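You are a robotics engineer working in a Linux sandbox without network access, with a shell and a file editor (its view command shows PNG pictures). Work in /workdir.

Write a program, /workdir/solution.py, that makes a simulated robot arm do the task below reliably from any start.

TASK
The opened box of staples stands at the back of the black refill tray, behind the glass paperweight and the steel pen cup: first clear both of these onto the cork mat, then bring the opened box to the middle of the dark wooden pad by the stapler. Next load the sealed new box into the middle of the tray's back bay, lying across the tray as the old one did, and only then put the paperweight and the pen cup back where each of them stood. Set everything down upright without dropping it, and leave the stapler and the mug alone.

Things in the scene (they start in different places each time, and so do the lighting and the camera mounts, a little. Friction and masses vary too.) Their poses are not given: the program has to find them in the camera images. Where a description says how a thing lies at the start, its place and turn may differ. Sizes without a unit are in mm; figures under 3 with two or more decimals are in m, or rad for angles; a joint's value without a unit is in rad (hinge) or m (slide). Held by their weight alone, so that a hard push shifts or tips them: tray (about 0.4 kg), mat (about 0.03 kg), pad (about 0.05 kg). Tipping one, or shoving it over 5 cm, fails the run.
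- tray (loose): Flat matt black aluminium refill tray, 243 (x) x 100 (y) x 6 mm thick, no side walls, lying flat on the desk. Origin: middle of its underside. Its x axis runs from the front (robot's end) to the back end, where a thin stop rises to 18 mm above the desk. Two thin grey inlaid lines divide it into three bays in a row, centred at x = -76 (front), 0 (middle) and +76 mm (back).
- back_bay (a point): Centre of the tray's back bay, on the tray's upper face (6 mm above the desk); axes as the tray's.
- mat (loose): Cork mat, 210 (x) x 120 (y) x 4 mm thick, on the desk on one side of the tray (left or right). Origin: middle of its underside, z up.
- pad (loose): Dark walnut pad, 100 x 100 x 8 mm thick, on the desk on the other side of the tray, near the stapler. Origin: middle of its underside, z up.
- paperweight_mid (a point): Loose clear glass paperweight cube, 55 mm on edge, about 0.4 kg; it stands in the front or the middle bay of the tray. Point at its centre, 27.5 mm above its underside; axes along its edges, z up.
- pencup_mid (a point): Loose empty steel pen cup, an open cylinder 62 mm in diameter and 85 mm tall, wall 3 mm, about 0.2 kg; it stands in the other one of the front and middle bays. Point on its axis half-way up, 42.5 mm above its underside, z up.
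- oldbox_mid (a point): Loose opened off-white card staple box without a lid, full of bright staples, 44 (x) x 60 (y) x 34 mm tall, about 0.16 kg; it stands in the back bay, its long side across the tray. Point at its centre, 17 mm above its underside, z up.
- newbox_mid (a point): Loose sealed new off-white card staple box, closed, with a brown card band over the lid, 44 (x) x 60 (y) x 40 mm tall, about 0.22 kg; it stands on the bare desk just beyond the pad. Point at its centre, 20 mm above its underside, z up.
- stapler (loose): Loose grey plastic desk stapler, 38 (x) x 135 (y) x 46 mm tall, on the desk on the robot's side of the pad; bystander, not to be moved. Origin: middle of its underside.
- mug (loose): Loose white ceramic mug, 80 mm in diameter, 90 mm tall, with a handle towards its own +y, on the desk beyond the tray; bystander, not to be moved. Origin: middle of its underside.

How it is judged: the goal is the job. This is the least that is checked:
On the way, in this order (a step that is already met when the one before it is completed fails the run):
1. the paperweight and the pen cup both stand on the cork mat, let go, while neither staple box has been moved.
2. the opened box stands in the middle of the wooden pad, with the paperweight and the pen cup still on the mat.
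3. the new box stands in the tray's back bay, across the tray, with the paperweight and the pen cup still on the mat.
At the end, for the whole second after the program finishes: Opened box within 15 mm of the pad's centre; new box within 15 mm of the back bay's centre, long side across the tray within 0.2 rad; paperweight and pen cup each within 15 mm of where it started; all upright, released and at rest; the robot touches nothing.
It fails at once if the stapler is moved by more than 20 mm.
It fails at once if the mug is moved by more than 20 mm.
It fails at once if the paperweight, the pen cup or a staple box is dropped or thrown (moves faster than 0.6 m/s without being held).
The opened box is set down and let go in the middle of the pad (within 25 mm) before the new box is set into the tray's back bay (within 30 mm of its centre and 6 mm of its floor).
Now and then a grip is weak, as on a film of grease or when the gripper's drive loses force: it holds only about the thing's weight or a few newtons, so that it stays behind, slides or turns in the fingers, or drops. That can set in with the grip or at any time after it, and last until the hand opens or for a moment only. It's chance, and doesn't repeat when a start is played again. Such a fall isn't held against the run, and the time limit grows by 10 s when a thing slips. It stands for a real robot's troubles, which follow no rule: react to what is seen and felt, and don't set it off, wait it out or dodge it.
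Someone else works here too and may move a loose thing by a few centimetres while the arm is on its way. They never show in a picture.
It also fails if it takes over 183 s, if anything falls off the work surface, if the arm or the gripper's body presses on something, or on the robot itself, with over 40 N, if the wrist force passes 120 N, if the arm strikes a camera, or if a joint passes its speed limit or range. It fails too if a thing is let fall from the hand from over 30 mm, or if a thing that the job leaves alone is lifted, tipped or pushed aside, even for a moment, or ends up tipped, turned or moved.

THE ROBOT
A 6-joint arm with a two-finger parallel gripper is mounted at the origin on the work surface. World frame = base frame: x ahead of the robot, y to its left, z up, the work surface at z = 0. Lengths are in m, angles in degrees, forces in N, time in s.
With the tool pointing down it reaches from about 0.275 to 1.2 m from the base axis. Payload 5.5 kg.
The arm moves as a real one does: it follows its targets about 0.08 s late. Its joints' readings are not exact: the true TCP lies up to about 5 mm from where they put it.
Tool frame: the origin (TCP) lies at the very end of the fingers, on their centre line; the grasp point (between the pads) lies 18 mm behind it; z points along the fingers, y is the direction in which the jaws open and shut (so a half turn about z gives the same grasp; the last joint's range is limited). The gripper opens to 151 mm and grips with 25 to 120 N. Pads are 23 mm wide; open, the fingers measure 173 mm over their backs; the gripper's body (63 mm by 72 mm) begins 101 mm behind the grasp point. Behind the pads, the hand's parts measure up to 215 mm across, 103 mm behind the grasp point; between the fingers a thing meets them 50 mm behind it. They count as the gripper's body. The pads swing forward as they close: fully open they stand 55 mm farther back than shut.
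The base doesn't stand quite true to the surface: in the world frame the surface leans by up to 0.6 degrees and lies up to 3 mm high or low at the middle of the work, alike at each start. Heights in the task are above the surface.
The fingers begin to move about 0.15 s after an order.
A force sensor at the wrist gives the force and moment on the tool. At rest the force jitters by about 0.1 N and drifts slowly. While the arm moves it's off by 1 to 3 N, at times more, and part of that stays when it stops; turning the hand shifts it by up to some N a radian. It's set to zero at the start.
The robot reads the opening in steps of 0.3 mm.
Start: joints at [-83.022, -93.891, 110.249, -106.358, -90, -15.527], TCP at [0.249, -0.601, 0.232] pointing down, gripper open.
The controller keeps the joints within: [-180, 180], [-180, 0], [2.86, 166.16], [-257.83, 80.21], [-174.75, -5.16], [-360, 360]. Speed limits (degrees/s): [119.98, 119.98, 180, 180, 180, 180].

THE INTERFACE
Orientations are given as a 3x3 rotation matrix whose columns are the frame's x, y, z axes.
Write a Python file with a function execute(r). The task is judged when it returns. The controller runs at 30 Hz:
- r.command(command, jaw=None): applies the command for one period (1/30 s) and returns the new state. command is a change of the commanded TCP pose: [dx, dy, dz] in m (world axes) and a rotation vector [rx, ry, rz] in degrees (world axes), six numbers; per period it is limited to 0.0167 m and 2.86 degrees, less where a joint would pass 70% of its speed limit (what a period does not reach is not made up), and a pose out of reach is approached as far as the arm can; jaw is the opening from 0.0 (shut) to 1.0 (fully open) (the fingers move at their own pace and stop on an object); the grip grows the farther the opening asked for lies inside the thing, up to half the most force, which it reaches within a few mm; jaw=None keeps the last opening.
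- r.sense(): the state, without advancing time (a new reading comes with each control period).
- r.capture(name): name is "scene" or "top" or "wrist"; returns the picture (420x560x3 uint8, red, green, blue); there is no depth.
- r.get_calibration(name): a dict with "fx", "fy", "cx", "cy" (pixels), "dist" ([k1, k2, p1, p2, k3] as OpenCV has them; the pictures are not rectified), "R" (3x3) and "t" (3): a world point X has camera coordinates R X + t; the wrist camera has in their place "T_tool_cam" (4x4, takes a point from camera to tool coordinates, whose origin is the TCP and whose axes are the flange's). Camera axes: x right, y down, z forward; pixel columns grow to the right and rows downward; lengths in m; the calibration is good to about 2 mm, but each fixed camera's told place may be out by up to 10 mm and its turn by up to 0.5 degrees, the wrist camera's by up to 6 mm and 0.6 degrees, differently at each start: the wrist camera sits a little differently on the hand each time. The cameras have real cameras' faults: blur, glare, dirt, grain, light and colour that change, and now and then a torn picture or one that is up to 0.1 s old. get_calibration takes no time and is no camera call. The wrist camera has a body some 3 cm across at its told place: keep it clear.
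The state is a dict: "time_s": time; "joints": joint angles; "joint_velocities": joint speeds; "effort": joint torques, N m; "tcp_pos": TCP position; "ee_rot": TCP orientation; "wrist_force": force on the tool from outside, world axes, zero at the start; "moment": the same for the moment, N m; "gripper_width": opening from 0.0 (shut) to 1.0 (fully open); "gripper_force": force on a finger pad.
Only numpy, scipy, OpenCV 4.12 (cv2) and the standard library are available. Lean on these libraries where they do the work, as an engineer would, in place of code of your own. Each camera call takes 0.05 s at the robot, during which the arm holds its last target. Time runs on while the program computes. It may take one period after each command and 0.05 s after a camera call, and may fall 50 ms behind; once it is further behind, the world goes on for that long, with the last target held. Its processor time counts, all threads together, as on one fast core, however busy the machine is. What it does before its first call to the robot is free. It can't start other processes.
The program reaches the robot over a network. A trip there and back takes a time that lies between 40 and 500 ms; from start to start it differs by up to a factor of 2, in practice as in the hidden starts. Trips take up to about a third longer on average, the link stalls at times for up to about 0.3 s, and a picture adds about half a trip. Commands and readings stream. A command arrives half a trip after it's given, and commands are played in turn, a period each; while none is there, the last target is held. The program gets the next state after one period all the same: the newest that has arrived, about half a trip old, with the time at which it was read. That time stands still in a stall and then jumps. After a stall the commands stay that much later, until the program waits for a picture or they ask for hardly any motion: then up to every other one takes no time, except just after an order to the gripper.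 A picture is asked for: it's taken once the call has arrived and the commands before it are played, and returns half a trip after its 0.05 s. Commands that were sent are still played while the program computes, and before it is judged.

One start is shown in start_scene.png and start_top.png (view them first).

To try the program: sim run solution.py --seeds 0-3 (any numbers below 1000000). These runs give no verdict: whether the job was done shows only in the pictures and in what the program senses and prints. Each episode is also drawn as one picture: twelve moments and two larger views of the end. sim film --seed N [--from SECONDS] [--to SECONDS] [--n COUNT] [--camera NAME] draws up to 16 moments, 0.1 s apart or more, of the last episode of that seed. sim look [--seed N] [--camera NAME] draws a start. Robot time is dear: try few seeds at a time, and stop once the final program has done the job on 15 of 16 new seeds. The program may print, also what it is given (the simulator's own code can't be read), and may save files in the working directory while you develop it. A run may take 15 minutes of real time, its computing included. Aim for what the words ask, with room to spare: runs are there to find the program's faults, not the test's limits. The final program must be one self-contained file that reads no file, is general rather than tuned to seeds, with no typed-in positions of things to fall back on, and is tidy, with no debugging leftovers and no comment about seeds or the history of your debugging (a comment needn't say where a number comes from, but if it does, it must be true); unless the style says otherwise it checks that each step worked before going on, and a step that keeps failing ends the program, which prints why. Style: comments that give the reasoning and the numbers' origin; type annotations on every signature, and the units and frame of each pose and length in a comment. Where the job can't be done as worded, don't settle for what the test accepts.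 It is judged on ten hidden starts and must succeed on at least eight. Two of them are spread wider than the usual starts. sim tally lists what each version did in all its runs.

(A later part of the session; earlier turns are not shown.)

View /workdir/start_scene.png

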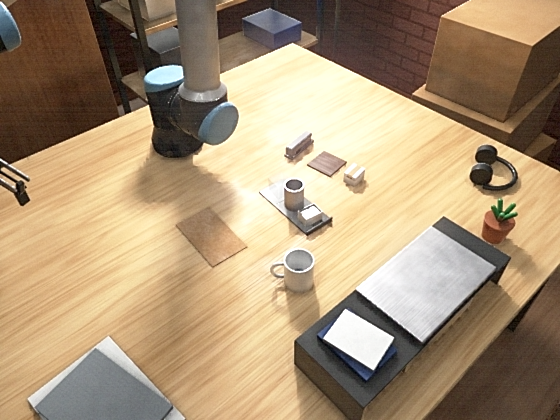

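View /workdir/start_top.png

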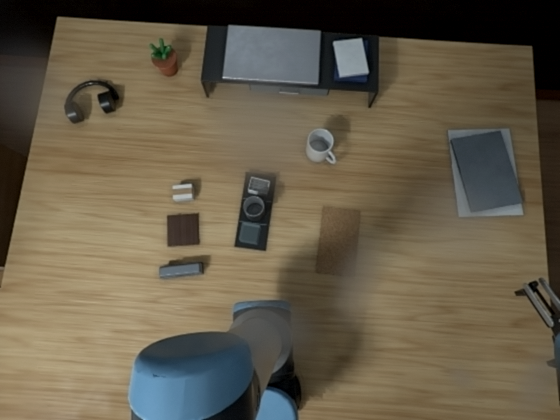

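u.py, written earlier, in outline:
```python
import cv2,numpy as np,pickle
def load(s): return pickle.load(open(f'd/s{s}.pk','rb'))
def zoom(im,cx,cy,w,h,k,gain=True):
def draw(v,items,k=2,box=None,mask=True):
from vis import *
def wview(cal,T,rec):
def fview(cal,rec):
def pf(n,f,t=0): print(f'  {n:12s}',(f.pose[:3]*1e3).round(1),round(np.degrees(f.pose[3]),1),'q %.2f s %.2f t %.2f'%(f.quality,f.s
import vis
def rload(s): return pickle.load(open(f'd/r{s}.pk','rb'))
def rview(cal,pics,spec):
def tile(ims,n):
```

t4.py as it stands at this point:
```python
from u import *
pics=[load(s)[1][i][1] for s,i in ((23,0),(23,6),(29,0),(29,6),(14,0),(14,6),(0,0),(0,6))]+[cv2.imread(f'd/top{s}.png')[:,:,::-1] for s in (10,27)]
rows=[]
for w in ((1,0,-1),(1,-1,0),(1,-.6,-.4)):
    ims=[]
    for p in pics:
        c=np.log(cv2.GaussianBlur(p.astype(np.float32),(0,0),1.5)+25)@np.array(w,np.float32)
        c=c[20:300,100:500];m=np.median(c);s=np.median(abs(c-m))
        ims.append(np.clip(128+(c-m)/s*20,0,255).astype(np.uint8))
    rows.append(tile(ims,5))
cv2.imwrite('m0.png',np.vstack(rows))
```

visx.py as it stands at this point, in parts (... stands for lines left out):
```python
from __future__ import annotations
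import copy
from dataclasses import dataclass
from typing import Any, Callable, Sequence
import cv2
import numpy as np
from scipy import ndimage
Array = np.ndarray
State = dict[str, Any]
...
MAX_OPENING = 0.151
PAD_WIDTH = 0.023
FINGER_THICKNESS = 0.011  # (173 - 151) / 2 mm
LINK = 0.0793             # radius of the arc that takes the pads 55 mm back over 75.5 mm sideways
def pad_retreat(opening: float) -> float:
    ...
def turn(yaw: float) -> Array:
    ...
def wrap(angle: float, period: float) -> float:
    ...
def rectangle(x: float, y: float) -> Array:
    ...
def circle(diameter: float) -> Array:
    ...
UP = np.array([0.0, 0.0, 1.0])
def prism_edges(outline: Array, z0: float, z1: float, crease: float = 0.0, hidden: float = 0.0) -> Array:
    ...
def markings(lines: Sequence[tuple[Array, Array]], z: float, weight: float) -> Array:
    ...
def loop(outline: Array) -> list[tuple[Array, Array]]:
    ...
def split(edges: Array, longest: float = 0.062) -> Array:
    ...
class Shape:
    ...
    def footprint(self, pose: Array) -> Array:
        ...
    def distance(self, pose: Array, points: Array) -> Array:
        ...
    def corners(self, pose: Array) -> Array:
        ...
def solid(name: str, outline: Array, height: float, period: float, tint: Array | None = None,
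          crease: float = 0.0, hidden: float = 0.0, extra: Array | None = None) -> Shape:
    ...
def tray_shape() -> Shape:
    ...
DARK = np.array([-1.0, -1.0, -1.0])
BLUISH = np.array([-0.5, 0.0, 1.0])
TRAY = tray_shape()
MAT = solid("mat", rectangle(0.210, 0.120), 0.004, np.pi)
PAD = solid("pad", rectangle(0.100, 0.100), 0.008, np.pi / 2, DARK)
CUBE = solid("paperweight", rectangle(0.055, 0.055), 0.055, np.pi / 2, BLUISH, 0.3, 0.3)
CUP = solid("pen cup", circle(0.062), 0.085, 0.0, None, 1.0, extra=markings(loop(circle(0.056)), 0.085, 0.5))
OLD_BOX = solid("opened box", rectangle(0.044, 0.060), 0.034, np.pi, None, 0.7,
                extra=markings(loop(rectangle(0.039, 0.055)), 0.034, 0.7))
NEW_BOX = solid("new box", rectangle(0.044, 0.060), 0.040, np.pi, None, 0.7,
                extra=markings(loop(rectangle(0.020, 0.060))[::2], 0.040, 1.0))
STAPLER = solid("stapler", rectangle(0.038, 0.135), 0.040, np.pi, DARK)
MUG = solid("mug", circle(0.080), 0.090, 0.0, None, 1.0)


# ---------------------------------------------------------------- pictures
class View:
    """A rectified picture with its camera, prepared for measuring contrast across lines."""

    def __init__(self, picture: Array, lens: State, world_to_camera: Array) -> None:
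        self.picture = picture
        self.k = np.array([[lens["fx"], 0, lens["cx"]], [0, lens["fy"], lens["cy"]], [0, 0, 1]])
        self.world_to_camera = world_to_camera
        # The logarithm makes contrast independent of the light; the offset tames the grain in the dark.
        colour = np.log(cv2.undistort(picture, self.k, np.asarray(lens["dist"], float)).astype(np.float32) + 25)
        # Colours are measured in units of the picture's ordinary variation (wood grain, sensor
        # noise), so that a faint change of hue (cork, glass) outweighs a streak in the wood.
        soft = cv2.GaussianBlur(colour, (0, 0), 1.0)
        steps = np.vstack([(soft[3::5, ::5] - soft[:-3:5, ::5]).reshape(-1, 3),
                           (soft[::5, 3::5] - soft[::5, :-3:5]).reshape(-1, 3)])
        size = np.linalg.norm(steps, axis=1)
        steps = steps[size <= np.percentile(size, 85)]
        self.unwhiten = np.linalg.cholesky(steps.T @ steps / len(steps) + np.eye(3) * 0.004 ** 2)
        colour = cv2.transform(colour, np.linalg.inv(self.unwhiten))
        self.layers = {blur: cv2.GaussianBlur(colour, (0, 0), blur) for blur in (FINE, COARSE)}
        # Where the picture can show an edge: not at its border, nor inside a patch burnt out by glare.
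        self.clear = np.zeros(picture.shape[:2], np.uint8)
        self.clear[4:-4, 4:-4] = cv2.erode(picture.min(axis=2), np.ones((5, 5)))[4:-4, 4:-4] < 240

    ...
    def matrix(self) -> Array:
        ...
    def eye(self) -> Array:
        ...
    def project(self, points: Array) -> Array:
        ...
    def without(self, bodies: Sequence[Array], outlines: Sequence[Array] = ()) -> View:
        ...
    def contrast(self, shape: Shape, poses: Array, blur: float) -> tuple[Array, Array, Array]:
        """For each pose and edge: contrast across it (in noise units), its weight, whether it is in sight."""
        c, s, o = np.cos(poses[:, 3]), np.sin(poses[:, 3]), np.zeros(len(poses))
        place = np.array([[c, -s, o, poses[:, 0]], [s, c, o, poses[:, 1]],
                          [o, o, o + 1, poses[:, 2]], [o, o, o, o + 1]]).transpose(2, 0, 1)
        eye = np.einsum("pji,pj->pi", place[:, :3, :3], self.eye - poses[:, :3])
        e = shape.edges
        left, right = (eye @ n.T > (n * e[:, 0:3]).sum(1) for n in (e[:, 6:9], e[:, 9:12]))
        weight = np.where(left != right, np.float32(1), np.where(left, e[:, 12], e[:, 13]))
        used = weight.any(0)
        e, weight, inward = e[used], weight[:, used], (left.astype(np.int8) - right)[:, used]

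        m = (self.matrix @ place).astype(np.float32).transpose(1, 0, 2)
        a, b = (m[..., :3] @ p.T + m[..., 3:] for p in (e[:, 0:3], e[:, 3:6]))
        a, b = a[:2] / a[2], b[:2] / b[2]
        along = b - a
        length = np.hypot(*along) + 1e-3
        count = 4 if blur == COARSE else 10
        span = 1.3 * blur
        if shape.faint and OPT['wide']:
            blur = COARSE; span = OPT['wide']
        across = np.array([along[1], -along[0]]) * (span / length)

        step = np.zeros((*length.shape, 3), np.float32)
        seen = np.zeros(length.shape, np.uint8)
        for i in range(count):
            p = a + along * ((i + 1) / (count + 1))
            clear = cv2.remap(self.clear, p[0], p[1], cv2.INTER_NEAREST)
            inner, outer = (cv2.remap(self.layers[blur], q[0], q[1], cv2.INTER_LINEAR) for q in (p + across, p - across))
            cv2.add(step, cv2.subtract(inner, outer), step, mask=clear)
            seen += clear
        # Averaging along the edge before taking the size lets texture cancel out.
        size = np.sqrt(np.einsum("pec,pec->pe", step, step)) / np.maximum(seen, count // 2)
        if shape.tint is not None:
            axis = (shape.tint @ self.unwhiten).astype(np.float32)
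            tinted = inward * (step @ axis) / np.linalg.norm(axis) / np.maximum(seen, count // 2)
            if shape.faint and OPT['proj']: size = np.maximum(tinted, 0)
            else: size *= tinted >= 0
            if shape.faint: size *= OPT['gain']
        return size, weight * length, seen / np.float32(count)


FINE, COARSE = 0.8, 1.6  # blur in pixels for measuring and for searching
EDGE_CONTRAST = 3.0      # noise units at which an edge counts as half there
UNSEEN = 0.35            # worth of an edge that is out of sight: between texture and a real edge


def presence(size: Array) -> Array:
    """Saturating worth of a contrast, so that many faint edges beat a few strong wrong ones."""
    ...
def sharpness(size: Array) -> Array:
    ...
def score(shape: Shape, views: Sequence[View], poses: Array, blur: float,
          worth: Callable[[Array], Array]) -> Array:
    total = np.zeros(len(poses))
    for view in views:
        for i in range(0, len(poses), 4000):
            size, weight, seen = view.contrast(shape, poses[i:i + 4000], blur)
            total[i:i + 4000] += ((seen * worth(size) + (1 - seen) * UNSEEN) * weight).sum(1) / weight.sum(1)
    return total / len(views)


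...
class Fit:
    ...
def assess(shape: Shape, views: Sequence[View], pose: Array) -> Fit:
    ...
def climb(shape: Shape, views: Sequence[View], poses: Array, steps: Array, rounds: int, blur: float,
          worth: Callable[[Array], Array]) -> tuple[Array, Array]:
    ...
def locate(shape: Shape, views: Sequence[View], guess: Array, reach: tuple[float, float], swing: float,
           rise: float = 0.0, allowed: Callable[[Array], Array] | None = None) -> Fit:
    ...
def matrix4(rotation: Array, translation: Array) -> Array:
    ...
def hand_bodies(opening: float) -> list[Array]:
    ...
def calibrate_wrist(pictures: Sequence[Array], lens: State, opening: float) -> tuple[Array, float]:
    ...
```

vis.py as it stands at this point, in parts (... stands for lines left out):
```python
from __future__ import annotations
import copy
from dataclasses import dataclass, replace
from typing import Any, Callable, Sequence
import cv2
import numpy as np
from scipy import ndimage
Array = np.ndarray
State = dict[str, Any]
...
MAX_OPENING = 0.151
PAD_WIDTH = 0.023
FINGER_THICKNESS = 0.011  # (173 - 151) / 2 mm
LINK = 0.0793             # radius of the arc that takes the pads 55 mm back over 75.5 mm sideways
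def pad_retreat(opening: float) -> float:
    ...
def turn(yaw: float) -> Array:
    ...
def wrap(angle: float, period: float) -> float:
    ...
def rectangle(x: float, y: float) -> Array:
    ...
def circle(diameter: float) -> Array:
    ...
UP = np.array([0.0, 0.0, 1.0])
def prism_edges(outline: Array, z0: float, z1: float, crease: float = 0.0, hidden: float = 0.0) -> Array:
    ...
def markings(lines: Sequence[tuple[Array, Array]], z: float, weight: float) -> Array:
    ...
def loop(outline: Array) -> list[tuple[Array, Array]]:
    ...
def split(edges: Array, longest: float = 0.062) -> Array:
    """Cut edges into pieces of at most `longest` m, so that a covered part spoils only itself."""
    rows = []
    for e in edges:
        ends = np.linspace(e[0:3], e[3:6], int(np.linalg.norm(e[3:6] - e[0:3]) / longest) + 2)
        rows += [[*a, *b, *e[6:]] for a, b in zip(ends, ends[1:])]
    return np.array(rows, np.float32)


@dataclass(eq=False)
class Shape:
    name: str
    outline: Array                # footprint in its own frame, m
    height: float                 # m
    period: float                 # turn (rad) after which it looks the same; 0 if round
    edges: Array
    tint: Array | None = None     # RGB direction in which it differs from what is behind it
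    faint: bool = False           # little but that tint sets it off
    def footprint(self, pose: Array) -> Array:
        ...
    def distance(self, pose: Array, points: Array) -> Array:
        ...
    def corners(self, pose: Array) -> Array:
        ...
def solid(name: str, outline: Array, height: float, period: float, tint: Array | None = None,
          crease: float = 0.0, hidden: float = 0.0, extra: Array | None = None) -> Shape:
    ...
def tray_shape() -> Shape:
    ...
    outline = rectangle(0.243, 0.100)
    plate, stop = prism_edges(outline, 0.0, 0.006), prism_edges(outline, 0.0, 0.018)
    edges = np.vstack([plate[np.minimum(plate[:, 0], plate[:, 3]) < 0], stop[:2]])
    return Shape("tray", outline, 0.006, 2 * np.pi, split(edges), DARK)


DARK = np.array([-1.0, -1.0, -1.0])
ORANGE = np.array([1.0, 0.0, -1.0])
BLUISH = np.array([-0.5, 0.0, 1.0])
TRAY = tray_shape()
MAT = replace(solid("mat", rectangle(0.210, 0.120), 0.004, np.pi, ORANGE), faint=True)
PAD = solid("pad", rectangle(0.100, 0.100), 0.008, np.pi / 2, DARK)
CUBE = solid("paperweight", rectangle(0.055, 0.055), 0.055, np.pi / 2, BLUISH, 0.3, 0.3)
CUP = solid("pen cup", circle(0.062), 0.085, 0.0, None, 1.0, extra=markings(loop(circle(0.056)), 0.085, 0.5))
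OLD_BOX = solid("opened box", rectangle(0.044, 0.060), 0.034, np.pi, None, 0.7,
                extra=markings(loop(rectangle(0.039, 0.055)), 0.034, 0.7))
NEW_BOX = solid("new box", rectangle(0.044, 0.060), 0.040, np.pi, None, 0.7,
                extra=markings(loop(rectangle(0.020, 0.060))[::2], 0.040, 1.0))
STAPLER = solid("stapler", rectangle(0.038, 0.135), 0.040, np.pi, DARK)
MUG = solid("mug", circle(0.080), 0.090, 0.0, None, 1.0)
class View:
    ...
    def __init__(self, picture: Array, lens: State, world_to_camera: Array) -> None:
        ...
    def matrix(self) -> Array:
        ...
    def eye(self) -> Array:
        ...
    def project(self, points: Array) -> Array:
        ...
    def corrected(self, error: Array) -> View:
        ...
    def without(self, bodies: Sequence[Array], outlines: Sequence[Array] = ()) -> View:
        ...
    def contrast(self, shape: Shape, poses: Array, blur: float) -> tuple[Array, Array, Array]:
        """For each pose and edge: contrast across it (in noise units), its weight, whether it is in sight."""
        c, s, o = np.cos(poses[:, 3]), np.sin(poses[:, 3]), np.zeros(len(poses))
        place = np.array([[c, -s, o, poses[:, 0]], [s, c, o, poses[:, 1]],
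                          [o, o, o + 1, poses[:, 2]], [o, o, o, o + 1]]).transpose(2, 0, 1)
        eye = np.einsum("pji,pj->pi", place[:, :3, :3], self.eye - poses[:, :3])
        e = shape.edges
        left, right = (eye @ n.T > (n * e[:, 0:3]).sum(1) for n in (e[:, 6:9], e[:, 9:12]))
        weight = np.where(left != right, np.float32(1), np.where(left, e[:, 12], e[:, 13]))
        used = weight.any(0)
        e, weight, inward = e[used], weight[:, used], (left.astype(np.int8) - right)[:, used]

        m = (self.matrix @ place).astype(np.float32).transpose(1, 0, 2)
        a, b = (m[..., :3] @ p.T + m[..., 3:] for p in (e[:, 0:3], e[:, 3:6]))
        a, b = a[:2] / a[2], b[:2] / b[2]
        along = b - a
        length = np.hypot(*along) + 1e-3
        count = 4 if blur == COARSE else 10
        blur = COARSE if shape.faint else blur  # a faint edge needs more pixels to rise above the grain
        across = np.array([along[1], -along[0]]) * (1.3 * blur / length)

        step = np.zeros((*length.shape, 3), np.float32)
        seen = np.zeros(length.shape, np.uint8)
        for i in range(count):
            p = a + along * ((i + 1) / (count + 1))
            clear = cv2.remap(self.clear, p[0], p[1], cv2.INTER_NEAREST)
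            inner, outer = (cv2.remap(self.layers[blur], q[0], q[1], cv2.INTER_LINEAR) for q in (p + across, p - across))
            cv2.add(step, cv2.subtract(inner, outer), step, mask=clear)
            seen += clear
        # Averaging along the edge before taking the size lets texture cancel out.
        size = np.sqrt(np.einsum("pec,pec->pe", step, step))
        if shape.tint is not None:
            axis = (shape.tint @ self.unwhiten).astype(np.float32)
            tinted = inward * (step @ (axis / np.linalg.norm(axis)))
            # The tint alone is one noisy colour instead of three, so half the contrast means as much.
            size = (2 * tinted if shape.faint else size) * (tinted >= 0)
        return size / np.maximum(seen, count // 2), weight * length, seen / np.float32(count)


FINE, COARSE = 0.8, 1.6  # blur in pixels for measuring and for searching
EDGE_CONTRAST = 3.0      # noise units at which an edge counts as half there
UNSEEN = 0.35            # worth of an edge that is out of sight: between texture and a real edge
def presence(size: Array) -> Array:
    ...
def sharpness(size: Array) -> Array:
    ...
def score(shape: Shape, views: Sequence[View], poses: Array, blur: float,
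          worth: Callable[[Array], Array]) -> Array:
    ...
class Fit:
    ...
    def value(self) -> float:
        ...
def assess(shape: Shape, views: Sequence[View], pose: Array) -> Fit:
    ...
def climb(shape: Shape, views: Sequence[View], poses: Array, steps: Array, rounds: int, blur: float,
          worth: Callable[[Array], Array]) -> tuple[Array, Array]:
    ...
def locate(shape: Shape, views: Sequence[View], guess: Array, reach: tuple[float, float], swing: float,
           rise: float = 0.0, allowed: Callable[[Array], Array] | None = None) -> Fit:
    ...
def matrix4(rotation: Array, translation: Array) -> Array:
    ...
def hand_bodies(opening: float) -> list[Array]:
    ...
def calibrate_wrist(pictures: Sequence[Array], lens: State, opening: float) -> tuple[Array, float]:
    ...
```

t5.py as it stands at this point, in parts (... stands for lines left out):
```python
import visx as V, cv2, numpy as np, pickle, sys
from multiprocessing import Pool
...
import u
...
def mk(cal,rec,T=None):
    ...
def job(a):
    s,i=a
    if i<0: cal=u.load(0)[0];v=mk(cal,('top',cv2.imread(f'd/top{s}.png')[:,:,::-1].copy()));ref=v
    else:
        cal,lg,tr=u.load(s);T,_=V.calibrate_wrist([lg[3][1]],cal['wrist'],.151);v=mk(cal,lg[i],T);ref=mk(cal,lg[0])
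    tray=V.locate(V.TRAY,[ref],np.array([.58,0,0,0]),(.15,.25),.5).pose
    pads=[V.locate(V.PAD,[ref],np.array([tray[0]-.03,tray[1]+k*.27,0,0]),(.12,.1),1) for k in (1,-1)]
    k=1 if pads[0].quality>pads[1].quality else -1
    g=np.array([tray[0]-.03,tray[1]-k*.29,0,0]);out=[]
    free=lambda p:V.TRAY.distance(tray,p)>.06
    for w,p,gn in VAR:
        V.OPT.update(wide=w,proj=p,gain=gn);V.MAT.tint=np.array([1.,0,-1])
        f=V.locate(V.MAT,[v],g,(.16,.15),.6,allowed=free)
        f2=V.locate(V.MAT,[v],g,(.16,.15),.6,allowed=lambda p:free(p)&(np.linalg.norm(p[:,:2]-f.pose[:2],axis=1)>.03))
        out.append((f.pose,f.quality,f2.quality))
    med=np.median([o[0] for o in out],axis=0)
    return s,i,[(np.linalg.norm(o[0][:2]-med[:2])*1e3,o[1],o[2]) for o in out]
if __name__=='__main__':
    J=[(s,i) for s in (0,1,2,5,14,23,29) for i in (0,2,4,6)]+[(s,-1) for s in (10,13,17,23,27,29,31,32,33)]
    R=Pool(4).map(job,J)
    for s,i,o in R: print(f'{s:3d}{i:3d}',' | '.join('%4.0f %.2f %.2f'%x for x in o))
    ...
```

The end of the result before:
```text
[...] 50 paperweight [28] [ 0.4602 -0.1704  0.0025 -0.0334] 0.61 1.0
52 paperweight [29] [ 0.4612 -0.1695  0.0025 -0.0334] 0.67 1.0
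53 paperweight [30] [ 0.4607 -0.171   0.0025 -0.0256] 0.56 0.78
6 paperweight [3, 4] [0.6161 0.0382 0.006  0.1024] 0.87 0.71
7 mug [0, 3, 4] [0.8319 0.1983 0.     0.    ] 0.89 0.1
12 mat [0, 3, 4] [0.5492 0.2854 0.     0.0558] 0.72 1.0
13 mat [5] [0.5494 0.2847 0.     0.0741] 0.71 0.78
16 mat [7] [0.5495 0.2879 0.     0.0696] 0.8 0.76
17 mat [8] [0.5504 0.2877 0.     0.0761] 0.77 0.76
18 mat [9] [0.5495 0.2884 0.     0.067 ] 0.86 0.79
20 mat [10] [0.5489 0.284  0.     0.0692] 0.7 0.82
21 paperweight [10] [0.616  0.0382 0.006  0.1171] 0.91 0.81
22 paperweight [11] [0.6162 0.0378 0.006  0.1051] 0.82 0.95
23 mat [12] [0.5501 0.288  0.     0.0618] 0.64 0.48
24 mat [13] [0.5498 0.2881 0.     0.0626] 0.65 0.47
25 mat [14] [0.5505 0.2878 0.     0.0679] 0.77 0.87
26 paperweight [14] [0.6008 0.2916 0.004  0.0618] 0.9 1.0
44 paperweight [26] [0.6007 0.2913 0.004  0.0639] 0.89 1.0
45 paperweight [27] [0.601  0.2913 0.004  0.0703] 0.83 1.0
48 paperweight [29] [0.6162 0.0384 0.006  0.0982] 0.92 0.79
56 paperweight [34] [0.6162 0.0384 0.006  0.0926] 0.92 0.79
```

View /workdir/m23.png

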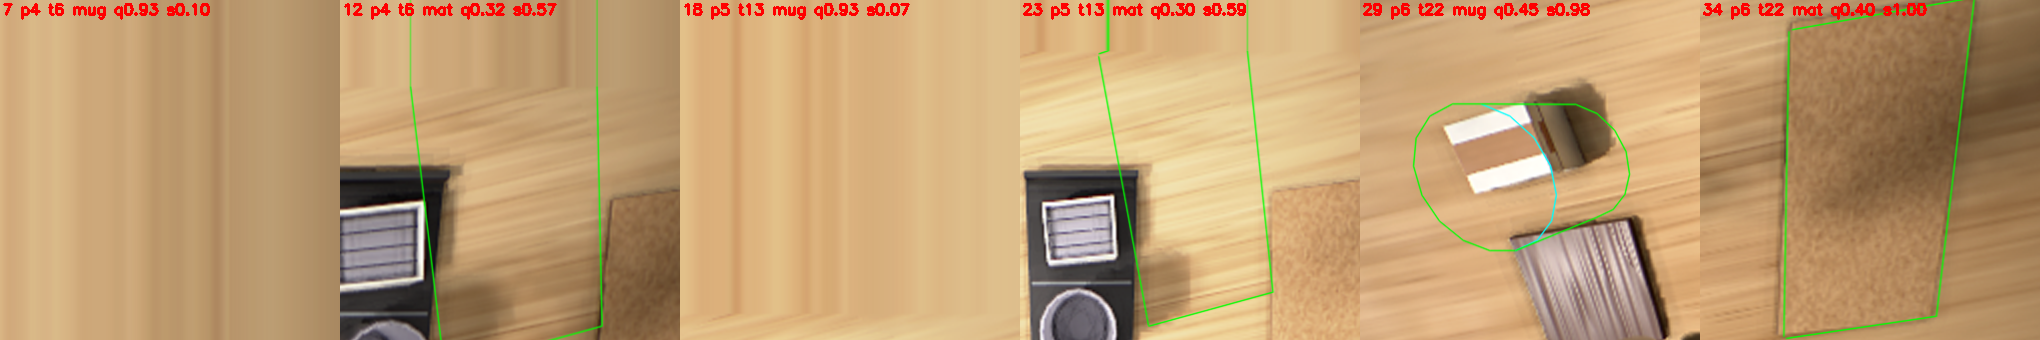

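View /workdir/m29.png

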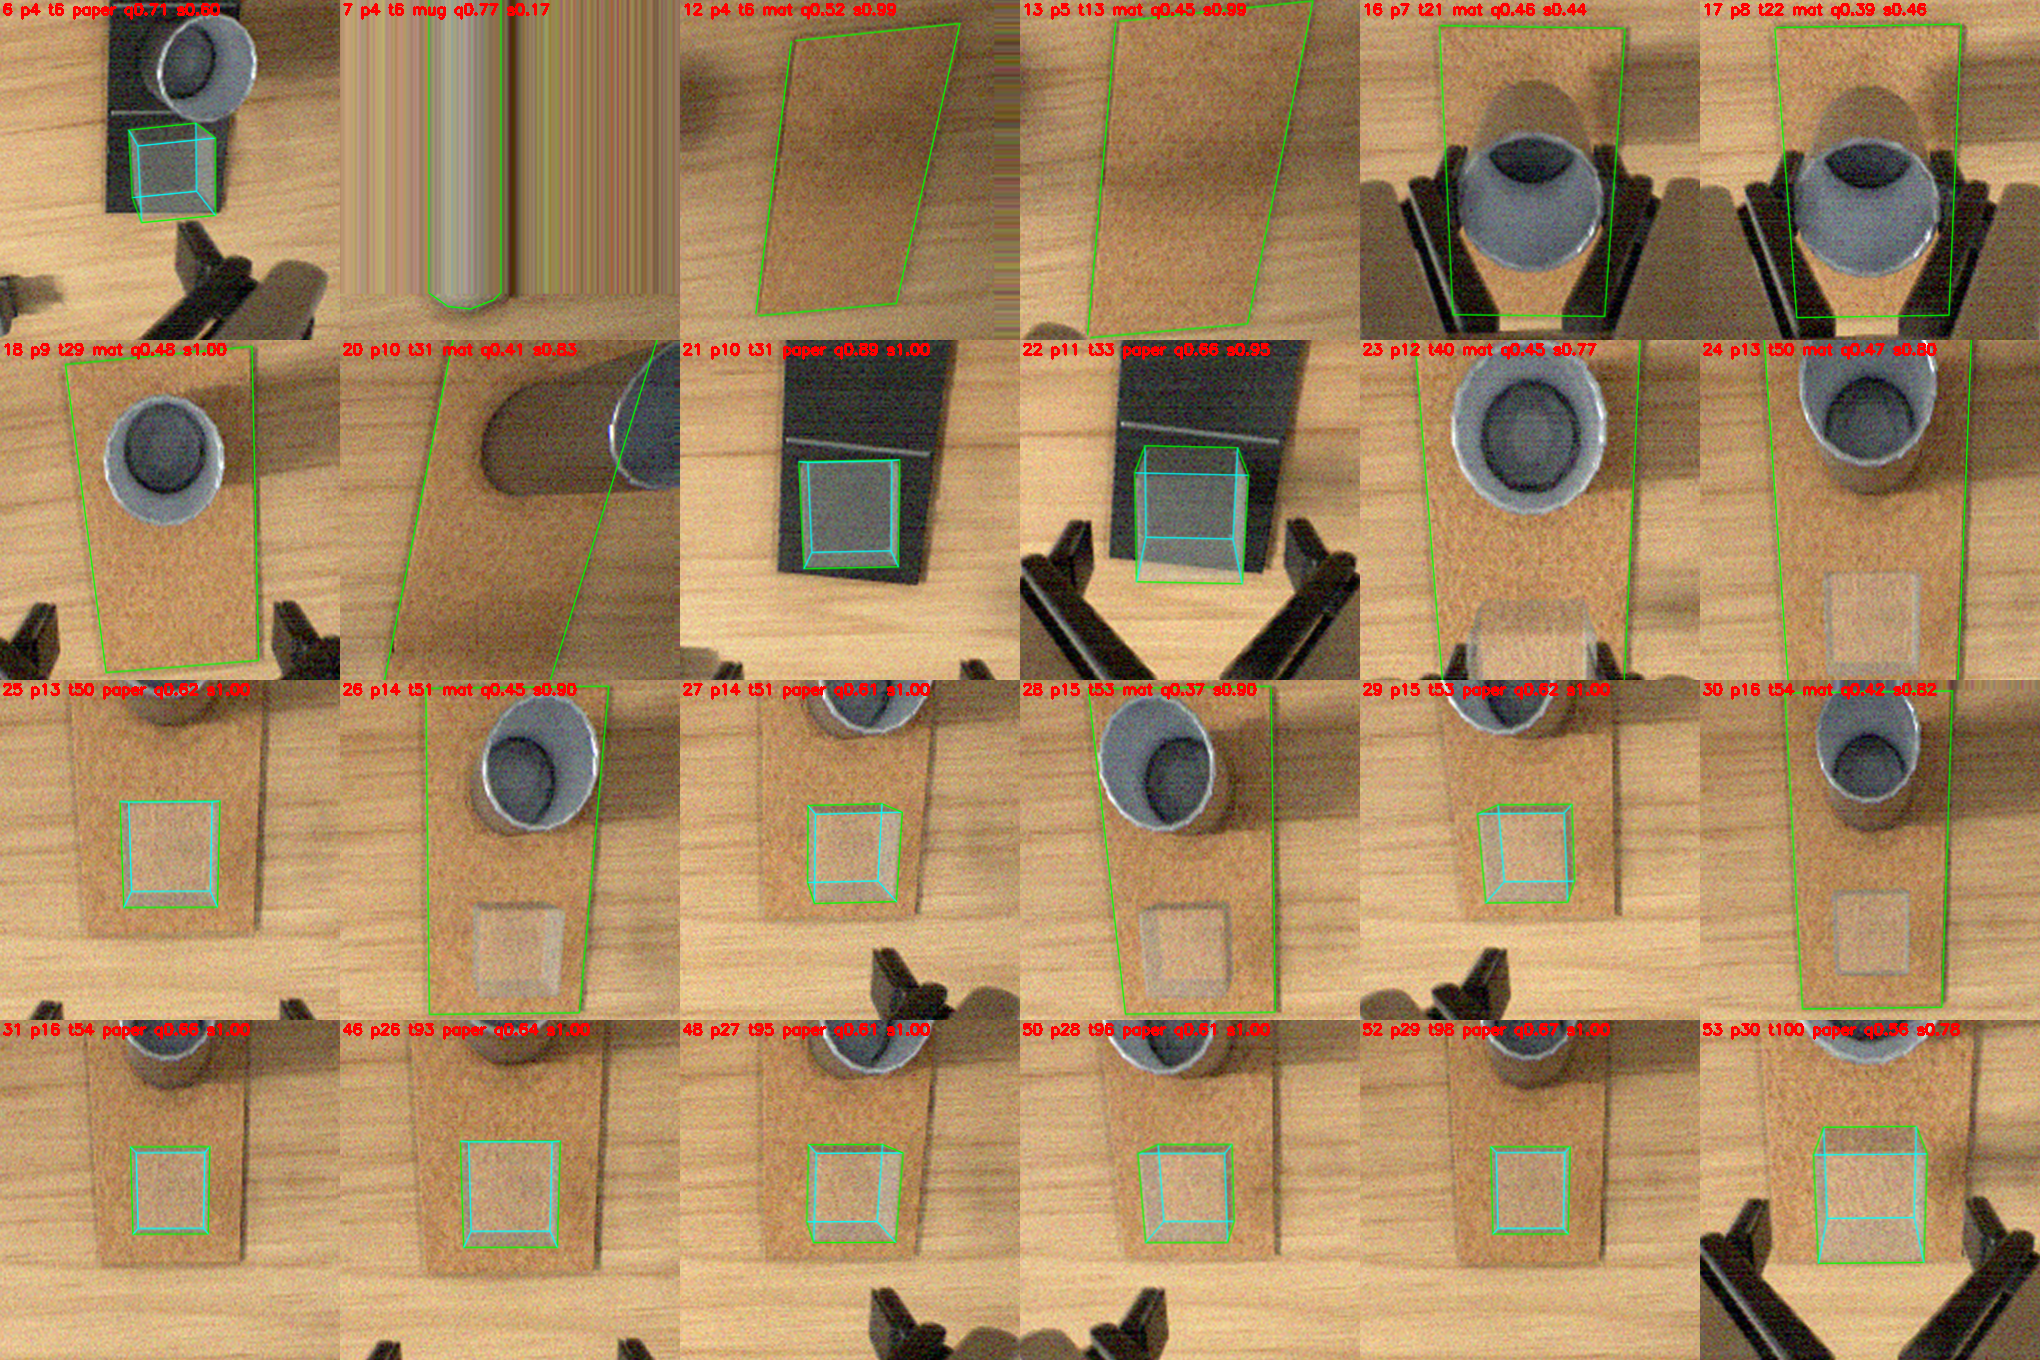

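```bash
cd /workdir; python3 - <<'E'
s=open('vis.py').read()
a=s.index('        size = np.sqrt(np.einsum');b=s.index('FINE, COARSE =')
s=s[:a]+'''        step /= np.maximum(seen, count // 2)[..., None]
        size = np.sqrt(np.einsum("pec,pec->pe", step, step))
        if shape.tint is not None:
            axis = (shape.tint @ self.unwhiten).astype(np.float32)
            axis /= np.linalg.norm(axis)
            if shape.faint:
                step *= inward[..., None]
                common = np.einsum('pec,pe->pc', step, weight*length/np.maximum(size, OPT['cap']))/(weight*length*(seen/count)+1e-3).sum(1)[:,None] + OPT['prior']*axis
                common /= np.linalg.norm(common,axis=1,keepdims=True)+1e-6
                size = OPT['gain']*np.maximum(np.einsum('pec,pc->pe',step,common),0)*((common@axis)>OPT['gate'])[:,None]
            else:
                size *= inward * (step @ axis) >= 0
        return size, weight * length, seen / np.float32(count)


'''+s[b:]
s=s.replace("(1.3 * blur / length)","((OPT['span'] if shape.faint else 1.3 * blur) / length)")
s=s.replace("(1 - seen) * UNSEEN)","(1 - seen) * (.2 if shape.faint else UNSEEN))")
s+='''
OPT=dict(cap=1,prior=100,gain=2,gate=-2,span=2.1)
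'''
open('visx.py','w').write(s)
E
cat > t5.py <<'E'
import visx as V, cv2, numpy as np, pickle, sys
from multiprocessing import Pool
cv2.setNumThreads(1)
import u
def mk(cal,rec,T=None):
    if rec[0]!='wrist':
        c=cal[rec[0]];return V.View(rec[1],c,V.matrix4(c['R'],c['t']))
    s=rec[2];tool=V.matrix4(s['ee_rot'],s['tcp_pos'])
    return V.View(rec[1],cal['wrist'],np.linalg.inv(tool@T)).without([b@tool[:3,:3].T+tool[:3,3] for b in V.hand_bodies(s['gripper_width']*.151)])
VAR=[dict(prior=100,gain=2,span=2.1,gate=-2),dict(prior=.3,gain=1.5,span=2.1,gate=-2),dict(prior=.3,gain=1.5,span=3.5,gate=-2),dict(prior=0,gain=1.5,span=3.5,gate=0),dict(prior=.3,gain=1.5,span=5,gate=0),dict(prior=.7,gain=1.5,span=3.5,gate=0)]
def job(a):
    kind,s,i=a;V.OPT.update(VAR[2])
    if kind=='r':
        cal,pics,tr,fits=u.rload(s);f=fits[i[0]];spec=f[1][i[1]]
        v=V.View(pics[spec[0]][1],cal[pics[spec[0]][0]],spec[1]);v.clear=np.unpackbits(spec[2]).reshape(420,560)
        truth=f[4]
    else:
        cal,lg,tr=u.load(s);T,_=V.calibrate_wrist([lg[3][1]],cal['wrist'],.151);v=mk(cal,lg[i],T);ref=mk(cal,lg[0])
        tray=V.locate(V.TRAY,[ref],np.array([.58,0,0,0]),(.15,.25),.5).pose
        pads=[V.locate(V.PAD,[ref],np.array([tray[0]-.03,tray[1]+k*.27,0,0]),(.12,.1),1) for k in (1,-1)]
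        k=1 if pads[0].quality>pads[1].quality else -1
        truth=V.locate(V.MAT,[mk(cal,lg[j],T) for j in (5,6,8)],np.array([tray[0]-.05,tray[1]-k*.26,0,0]),(.08,.07),.4).pose
        v=v.without([V.TRAY.corners(tray)])
    out=[]
    for o in VAR:
        V.OPT.update(o)
        f=V.locate(V.MAT,[v],truth+[.01,.01,0,0],(.1,.09),.5)
        f2=V.locate(V.MAT,[v.without([V.MAT.corners(truth+d) for d in ([.005,.005,0,0],[-.005,-.005,0,0],[0,0,0,0])])],truth+[0,.1*np.sign(truth[1]),0,0],(.15,.12),.5)
        out.append((np.linalg.norm((f.pose-truth)[:2])*1e3,f.quality,f2.quality*f2.sight+.2*(1-f2.sight)))
    return a,out
if __name__=='__main__':
    J=[('s',s,i) for s in (0,1,5,14,23,29) for i in (4,6)]+[('s',s,0) for s in (0,14,29)]+[('r',23,(34,k)) for k in range(1,5)]+[('r',29,(k,0)) for k in (13,16,17,18,20,23,28)]+[('r',14,(k,0)) for k in (16,23)]
    R=Pool(4).map(job,J)
    for a,o in R: print(f'{str(a):20s}',' | '.join('%4.0f %.2f %.2f'%x for x in o))
    A=np.array([r[1] for r in R]);print((A[...,1]-A[...,2]).mean(0),(A[...,1]-A[...,2]).min(0),A[...,1].min(0),A[...,2].max(0),sep='\n')
E
OMP_NUM_THREADS=1 python3 t5.py
```

```text
('s', 0, 4)             3 0.74 0.39 |    2 0.89 0.38 |    2 0.93 0.50 |    2 0.93 0.50 |    2 0.93 0.55 |    2 0.91 0.48
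('s', 0, 6)             2 0.91 0.36 |    2 0.91 0.34 |    2 0.94 0.36 |    2 0.94 0.36 |    2 0.95 0.44 |    2 0.94 0.36
('s', 1, 4)             3 0.85 0.28 |    5 0.84 0.39 |    4 0.91 0.50 |    4 0.92 0.51 |    5 0.95 0.56 |    4 0.91 0.49
('s', 1, 6)             4 0.79 0.28 |    3 0.84 0.30 |    3 0.89 0.39 |    4 0.89 0.37 |    1 0.93 0.50 |    3 0.88 0.33
('s', 5, 4)             2 0.91 0.24 |    1 0.92 0.33 |    2 0.94 0.45 |    2 0.94 0.46 |    5 0.95 0.52 |    2 0.94 0.44
('s', 5, 6)             1 0.88 0.26 |    1 0.90 0.29 |    1 0.93 0.34 |    1 0.93 0.35 |    3 0.94 0.50 |    1 0.93 0.31
('s', 14, 4)            4 0.86 0.27 |    0 0.87 0.30 |    1 0.90 0.34 |    1 0.89 0.42 |    3 0.89 0.47 |    1 0.90 0.38
('s', 14, 6)            2 0.70 0.23 |    0 0.83 0.27 |    1 0.87 0.36 |    1 0.85 0.36 |    3 0.86 0.48 |    1 0.87 0.33
('s', 23, 4)           29 0.52 0.40 |  105 0.53 0.49 |  108 0.65 0.54 |   24 0.59 0.54 |   31 0.63 0.56 |   27 0.57 0.52
('s', 23, 6)            2 0.53 0.33 |    9 0.47 0.39 |    9 0.56 0.52 |    9 0.57 0.52 |   42 0.47 0.56 |    9 0.56 0.51
('s', 29, 4)            2 0.53 0.20 |    2 0.43 0.28 |    5 0.54 0.41 |    2 0.54 0.42 |    6 0.62 0.50 |    2 0.53 0.38
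('s', 29, 6)            3 0.51 0.20 |    2 0.40 0.26 |    3 0.48 0.40 |    4 0.48 0.37 |    7 0.51 0.49 |    3 0.47 0.37
('s', 0, 0)             4 0.71 0.29 |    4 0.89 0.43 |    3 0.93 0.54 |    3 0.93 0.54 |    4 0.95 0.57 |    3 0.92 0.52
('s', 14, 0)           13 0.79 0.47 |   14 0.73 0.48 |   15 0.85 0.53 |   15 0.85 0.54 |   16 0.89 0.55 |   15 0.84 0.53
('s', 29, 0)            5 0.78 0.37 |    6 0.72 0.40 |    5 0.83 0.49 |    6 0.83 0.49 |    5 0.87 0.52 |    6 0.83 0.48
('r', 23, (34, 1))      7 0.48 0.39 |    4 0.48 0.37 |    6 0.60 0.48 |    6 0.61 0.49 |    6 0.66 0.52 |    6 0.58 0.48
('r', 23, (34, 2))      4 0.41 0.28 |    2 0.65 0.48 |    2 0.55 0.56 |    2 0.58 0.56 |    5 0.60 0.58 |    1 0.51 0.54
('r', 23, (34, 3))      6 0.50 0.36 |    5 0.46 0.41 |    4 0.60 0.51 |    4 0.61 0.52 |    1 0.66 0.54 |    4 0.59 0.50
('r', 23, (34, 4))      2 0.53 0.29 |    2 0.72 0.36 |    2 0.65 0.50 |    1 0.66 0.49 |    4 0.65 0.55 |    2 0.62 0.47
('r', 29, (13, 0))      0 0.45 0.21 |    1 0.39 0.26 |    2 0.46 0.32 |    2 0.46 0.32 |    2 0.50 0.45 |    2 0.46 0.30
('r', 29, (16, 0))      0 0.46 0.21 |    2 0.60 0.27 |   11 0.57 0.34 |   12 0.58 0.30 |   12 0.64 0.44 |   11 0.52 0.29
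('r', 29, (17, 0))      0 0.40 0.21 |    3 0.62 0.28 |   10 0.60 0.35 |    7 0.62 0.32 |   12 0.66 0.45 |    9 0.56 0.29
('r', 29, (18, 0))      0 0.48 0.20 |    8 0.43 0.38 |   10 0.47 0.40 |   10 0.48 0.39 |   13 0.53 0.44 |    2 0.47 0.40
('r', 29, (20, 0))      0 0.41 0.20 |    9 0.42 0.26 |    5 0.53 0.39 |   10 0.56 0.40 |    8 0.61 0.48 |    5 0.50 0.36
('r', 29, (23, 0))      0 0.46 0.21 |    2 0.58 0.29 |   11 0.56 0.43 |   11 0.57 0.44 |   23 0.55 0.48 |   11 0.52 0.41
('r', 29, (28, 0))      1 0.38 0.22 |    8 0.51 0.33 |   10 0.57 0.47 |    8 0.57 0.48 |   14 0.66 0.54 |   11 0.56 0.45
('r', 14, (16, 0))      0 0.80 0.21 |    1 0.80 0.28 |    2 0.81 0.41 |    2 0.81 0.42 |    4 0.79 0.56 |    1 0.81 0.39
('r', 14, (23, 0))      0 0.65 0.22 |    1 0.79 0.27 |    2 0.79 0.34 |    2 0.80 0.34 |   17 0.67 0.40 |    2 0.77 0.31
[0.3444 0.3232 0.2758 0.2775 0.2248 0.2803]
[ 0.0899  0.0407 -0.0075  0.0175 -0.0839 -0.0309]
[0.3765 0.3897 0.4597 0.46   0.4728 0.456 ]
[0.4708 0.487  0.5608 0.5645 0.5831 0.54  ]
```

```bash
cd /workdir; cat > t4.py <<'E'
from u import *
pics=[load(s)[1][i][1] for s,i in ((23,0),(23,4),(23,6),(29,6),(14,6),(0,6),(1,6))]+[rload(23)[1][i][1] for i in (3,4,6)]
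rows=[]
for sg,bs in ((0.7,5),(1.1,7)):
    ims=[]
    for p in pics:
        g=np.log(cv2.GaussianBlur(p.astype(np.float32).mean(2),(0,0),sg)+25)
        c=np.log(cv2.cornerMinEigenVal(g,bs)+3e-7)
        c=cv2.GaussianBlur(c,(0,0),1.6)
        c=c[0:280,140:540];m=np.median(c);
        ims.append(np.clip(90+(c-m)*45,0,255).astype(np.uint8))
    rows.append(tile(ims,5))
cv2.imwrite('m0.png',np.vstack(rows))
E
python3 t4.py
```

View /workdir/m0.png

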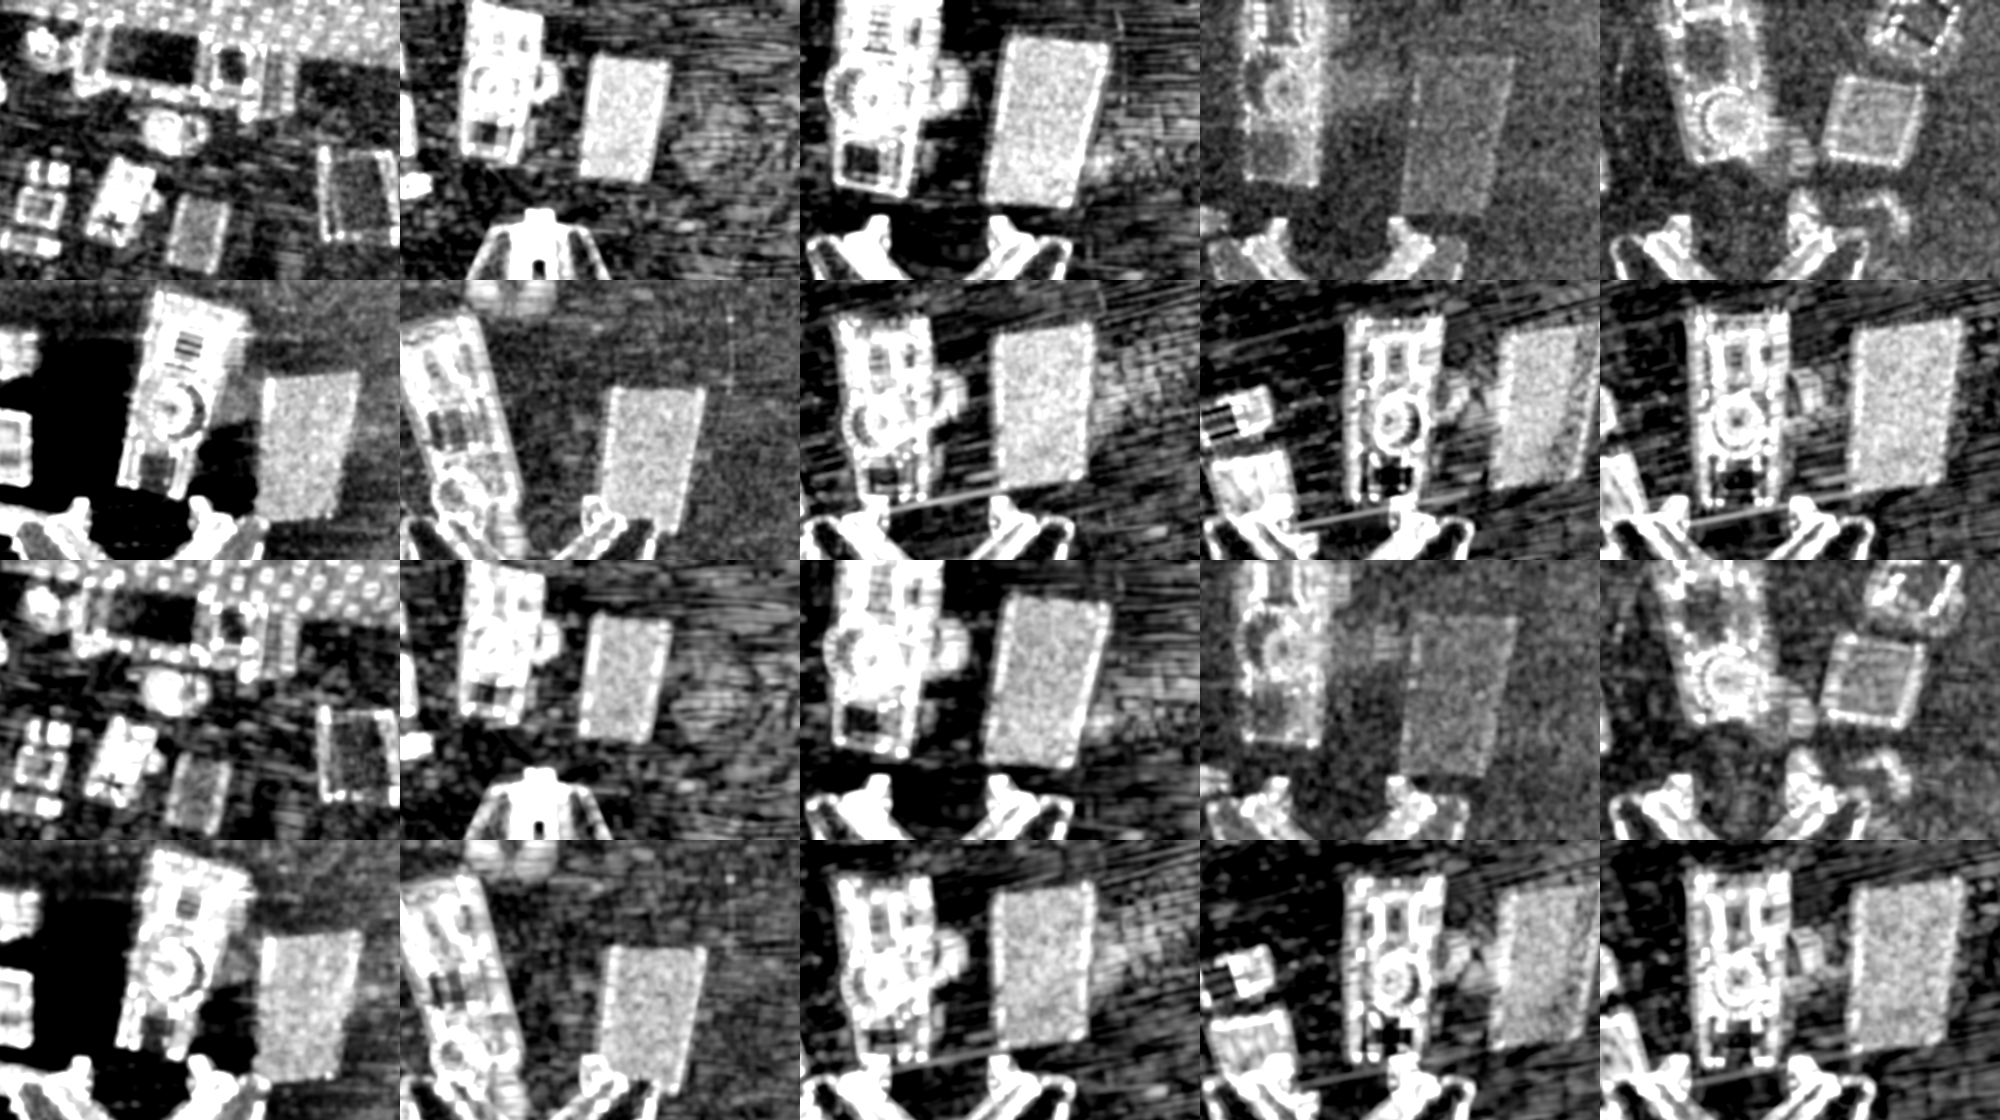

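```bash
cd /workdir; python3 - <<'E'
def rep(s,a,b):
    assert s.count(a)==1,a
    return s.replace(a,b)
s=open('vis.py').read()
a=s.index('        colour = np.log(cv2.undistort');b=s.index('        # Where the picture can show')
s=s[:a]+'''        colour = np.log(cv2.undistort(picture, self.k, np.asarray(lens["dist"], float)).astype(np.float32) + 25)
        # Colours are measured in units of the picture's ordinary variation (wood grain, sensor
        # noise), so that the glass's faint change of hue outweighs a streak in the wood.
        self.unwhiten = ordinary_variation(cv2.GaussianBlur(colour, (0, 0), 1.0))
        whitened = cv2.transform(colour, np.linalg.inv(self.unwhiten))
        self.layers = {blur: cv2.GaussianBlur(whitened, (0, 0), blur) for blur in (FINE, COARSE)}
        self.cork = corkiness(colour)
'''+s[b:]
s=rep(s,'''class View:''','''def ordinary_variation(layer: Array) -> Array:
    """Cholesky factor of the covariance of a layer's steps over 3 pixels, real edges (the largest 15 %) left out."""
    layer = np.atleast_3d(layer)
    channels = layer.shape[2]
    steps = np.vstack([(layer[3::5, ::5] - layer[:-3:5, ::5]).reshape(-1, channels),
                       (layer[::5, 3::5] - layer[::5, :-3:5]).reshape(-1, channels)])
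    size = np.linalg.norm(steps, axis=1)
    steps = steps[size <= np.percentile(size, 85)]
    return np.linalg.cholesky(steps.T @ steps / len(steps) + np.eye(channels) * 0.004 ** 2)


def corkiness(colour: Array) -> Array:
    """How much each pixel of a log-RGB picture is like cork rather than wood, in noise units.

    Cork is more orange, and speckled in all directions where wood is streaked in one. Either cue
    fails in some light, so they are added.
    """
    orange = colour[..., 0] - colour[..., 2]
    speckle = np.log(cv2.cornerMinEigenVal(cv2.GaussianBlur(colour.mean(axis=2), (0, 0), 0.7), 5) + 3e-7)
    speckle = cv2.erode(speckle, np.ones((OPT['er'], OPT['er'])))  # takes back what the window added around the mat
    cues = [cv2.GaussianBlur(cue, (0, 0), COARSE) for cue in (orange, speckle)]
    return sum(w*cue / np.float32(ordinary_variation(cue)[0, 0]) for w,cue in zip(OPT['w'],cues))


class View:''')
a=s.index('        count = 4 if blur');b=s.index('FINE, COARSE =')
s=s[:a]+'''        layer, span = (self.cork, OPT['span']) if shape.cork else (self.layers[blur], 1.3 * blur)
        across = np.array([along[1], -along[0]]) * (span / length)

        count = 4 if blur == COARSE else 10
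        step = np.zeros(length.shape + layer.shape[2:], np.float32)
        seen = np.zeros(length.shape, np.uint8)
        for i in range(count):
            p = a + along * ((i + 1) / (count + 1))
            clear = cv2.remap(self.clear, *p, cv2.INTER_NEAREST)
            inner, outer = (cv2.remap(layer, *q, cv2.INTER_LINEAR) for q in (p + across, p - across))
            cv2.add(step, cv2.subtract(inner, outer), step, mask=clear)
            seen += clear
        # Adding up along the edge before taking the size lets texture cancel out.
        size = np.maximum(inward * step, 0) if shape.cork else np.sqrt(np.einsum("pec,pec->pe", step, step))
        if shape.tint is not None:
            size *= inward * (step @ (shape.tint @ self.unwhiten).astype(np.float32)) >= 0
        return size / np.maximum(seen, count // 2), weight * length, seen / np.float32(count)


'''+s[b:]
s=rep(s,'''    faint: bool = False           # little but that tint sets it off''','''    cork: bool = False            # told from the desk by `corkiness` instead of by colour''')
s=rep(s,'np.pi, ORANGE), faint=True)','np.pi), cork=True)')
s=rep(s,'ORANGE = np.array([1.0, 0.0, -1.0])\n','')
s+='''
OPT=dict(er=5,w=(1,1),span=2.1)
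'''
open('visx.py','w').write(s)
s=open('t5.py').read()
a=s.index('VAR=');b=s.index('def job')
s=s[:a]+'''VAR=[dict(er=5,w=(1,0),span=2.1),dict(er=5,w=(.7,.7),span=2.1),dict(er=5,w=(.7,.7),span=3),dict(er=3,w=(.7,.7),span=3),dict(er=5,w=(.5,.5),span=4),dict(er=5,w=(.45,.9),span=3)]
'''+s[b:]
s=s.replace("        V.OPT.update(o)\n","        V.OPT.update(o);v.cork=V.corkiness(np.log(cv2.undistort(v.picture,v.k,np.array([-0.05,0.06,0,0,0]) if abs(v.k[0,0]-383.5)<1 else np.zeros(5)).astype(np.float32)+25))\n")
s=s.replace("f2.quality*f2.sight+.2*(1-f2.sight)","f2.value")
open('t5.py','w').write(s)
E
OMP_NUM_THREADS=1 python3 t5.py
```

```text
('s', 0, 4)             1 0.71 0.41 |    2 0.72 0.52 |    2 0.77 0.58 |    3 0.75 0.57 |    2 0.73 0.57 |    6 0.74 0.57
('s', 0, 6)             2 0.88 0.43 |    2 0.92 0.48 |    2 0.95 0.52 |    2 0.93 0.52 |    3 0.93 0.52 |    2 0.94 0.52
('s', 1, 4)             1 0.82 0.39 |    0 0.80 0.54 |    1 0.87 0.59 |    0 0.84 0.59 |    2 0.84 0.58 |    2 0.82 0.61
('s', 1, 6)             7 0.79 0.36 |    1 0.79 0.41 |    1 0.85 0.53 |    2 0.82 0.53 |    2 0.82 0.52 |    2 0.75 0.55
('s', 5, 4)             3 0.88 0.36 |    2 0.78 0.52 |    3 0.85 0.57 |    3 0.85 0.57 |    3 0.80 0.57 |    2 0.66 0.59
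('s', 5, 6)             1 0.86 0.37 |    0 0.81 0.49 |    1 0.85 0.51 |    1 0.84 0.50 |    2 0.78 0.50 |    0 0.70 0.53
('s', 14, 4)            5 0.87 0.39 |    5 0.67 0.50 |    4 0.76 0.55 |    5 0.75 0.56 |    4 0.73 0.51 |    8 0.61 0.58
('s', 14, 6)            1 0.71 0.36 |    1 0.68 0.42 |    2 0.71 0.47 |    2 0.69 0.46 |    3 0.69 0.46 |    3 0.65 0.50
('s', 23, 4)           34 0.47 0.43 |   26 0.56 0.57 |   25 0.60 0.62 |   24 0.59 0.59 |   23 0.59 0.60 |   46 0.61 0.63
('s', 23, 6)            2 0.46 0.48 |   14 0.60 0.56 |   14 0.63 0.60 |   15 0.62 0.59 |   15 0.61 0.57 |   14 0.64 0.58
('s', 29, 4)            1 0.59 0.35 |    2 0.53 0.35 |    2 0.61 0.38 |    2 0.59 0.38 |    3 0.54 0.38 |   10 0.54 0.42
('s', 29, 6)            1 0.58 0.35 |    1 0.50 0.35 |    1 0.56 0.37 |    3 0.53 0.38 |    2 0.49 0.37 |    5 0.50 0.41
('s', 0, 0)             7 0.66 0.36 |    4 0.60 0.47 |    3 0.68 0.51 |    2 0.64 0.49 |    2 0.63 0.50 |    9 0.58 0.53
('s', 14, 0)           14 0.78 0.54 |   15 0.67 0.54 |   16 0.79 0.59 |   15 0.76 0.58 |   17 0.77 0.56 |   22 0.62 0.57
('s', 29, 0)            4 0.73 0.37 |    5 0.58 0.51 |    7 0.68 0.57 |    6 0.65 0.55 |   10 0.66 0.56 |   22 0.62 0.58
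('r', 23, (34, 1))      7 0.43 0.42 |   11 0.53 0.51 |   12 0.58 0.56 |   12 0.56 0.56 |   13 0.57 0.55 |    6 0.60 0.55
('r', 23, (34, 2))      4 0.37 0.36 |    6 0.42 0.43 |    7 0.51 0.50 |    8 0.47 0.48 |   12 0.48 0.47 |    9 0.55 0.51
('r', 23, (34, 3))      6 0.45 0.40 |   17 0.54 0.52 |   16 0.59 0.58 |   13 0.57 0.56 |   14 0.58 0.57 |   17 0.60 0.57
('r', 23, (34, 4))      2 0.48 0.39 |    2 0.54 0.44 |    2 0.60 0.51 |    2 0.55 0.50 |    2 0.56 0.47 |    3 0.59 0.51
('r', 29, (13, 0))      0 0.52 0.35 |    2 0.42 0.36 |    2 0.52 0.37 |    2 0.50 0.37 |    2 0.43 0.39 |    2 0.41 0.37
('r', 29, (16, 0))      0 0.53 0.35 |    1 0.52 0.36 |    3 0.59 0.38 |    3 0.56 0.37 |    3 0.49 0.37 |    2 0.55 0.38
('r', 29, (17, 0))      0 0.47 0.35 |    0 0.47 0.36 |    1 0.56 0.38 |    1 0.53 0.38 |    4 0.49 0.37 |   11 0.51 0.40
('r', 29, (18, 0))      0 0.56 0.35 |    1 0.43 0.38 |    2 0.50 0.42 |    2 0.48 0.42 |    3 0.43 0.40 |    9 0.48 0.44
('r', 29, (20, 0))      0 0.49 0.35 |    5 0.45 0.36 |    5 0.54 0.37 |    6 0.54 0.38 |    4 0.45 0.39 |    6 0.51 0.37
('r', 29, (23, 0))      0 0.53 0.35 |    0 0.47 0.37 |    1 0.57 0.42 |    0 0.53 0.41 |    3 0.49 0.40 |    3 0.49 0.43
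('r', 29, (28, 0))      1 0.44 0.34 |    7 0.48 0.39 |    6 0.58 0.44 |    7 0.55 0.43 |    6 0.51 0.43 |    6 0.57 0.46
('r', 14, (16, 0))      0 0.81 0.35 |    1 0.69 0.38 |    1 0.77 0.43 |    1 0.74 0.44 |    1 0.71 0.44 |    2 0.63 0.46
('r', 14, (23, 0))      0 0.66 0.35 |    2 0.69 0.39 |    2 0.79 0.41 |    4 0.75 0.41 |    4 0.73 0.41 |    5 0.72 0.42
[0.2453 0.1564 0.1849 0.165  0.1479 0.1124]
[-0.0182 -0.0086 -0.0117 -0.004  -0.013  -0.0183]
[0.373  0.4183 0.5035 0.4743 0.4312 0.4135]
[0.5444 0.5681 0.6156 0.5929 0.6015 0.6324]
```

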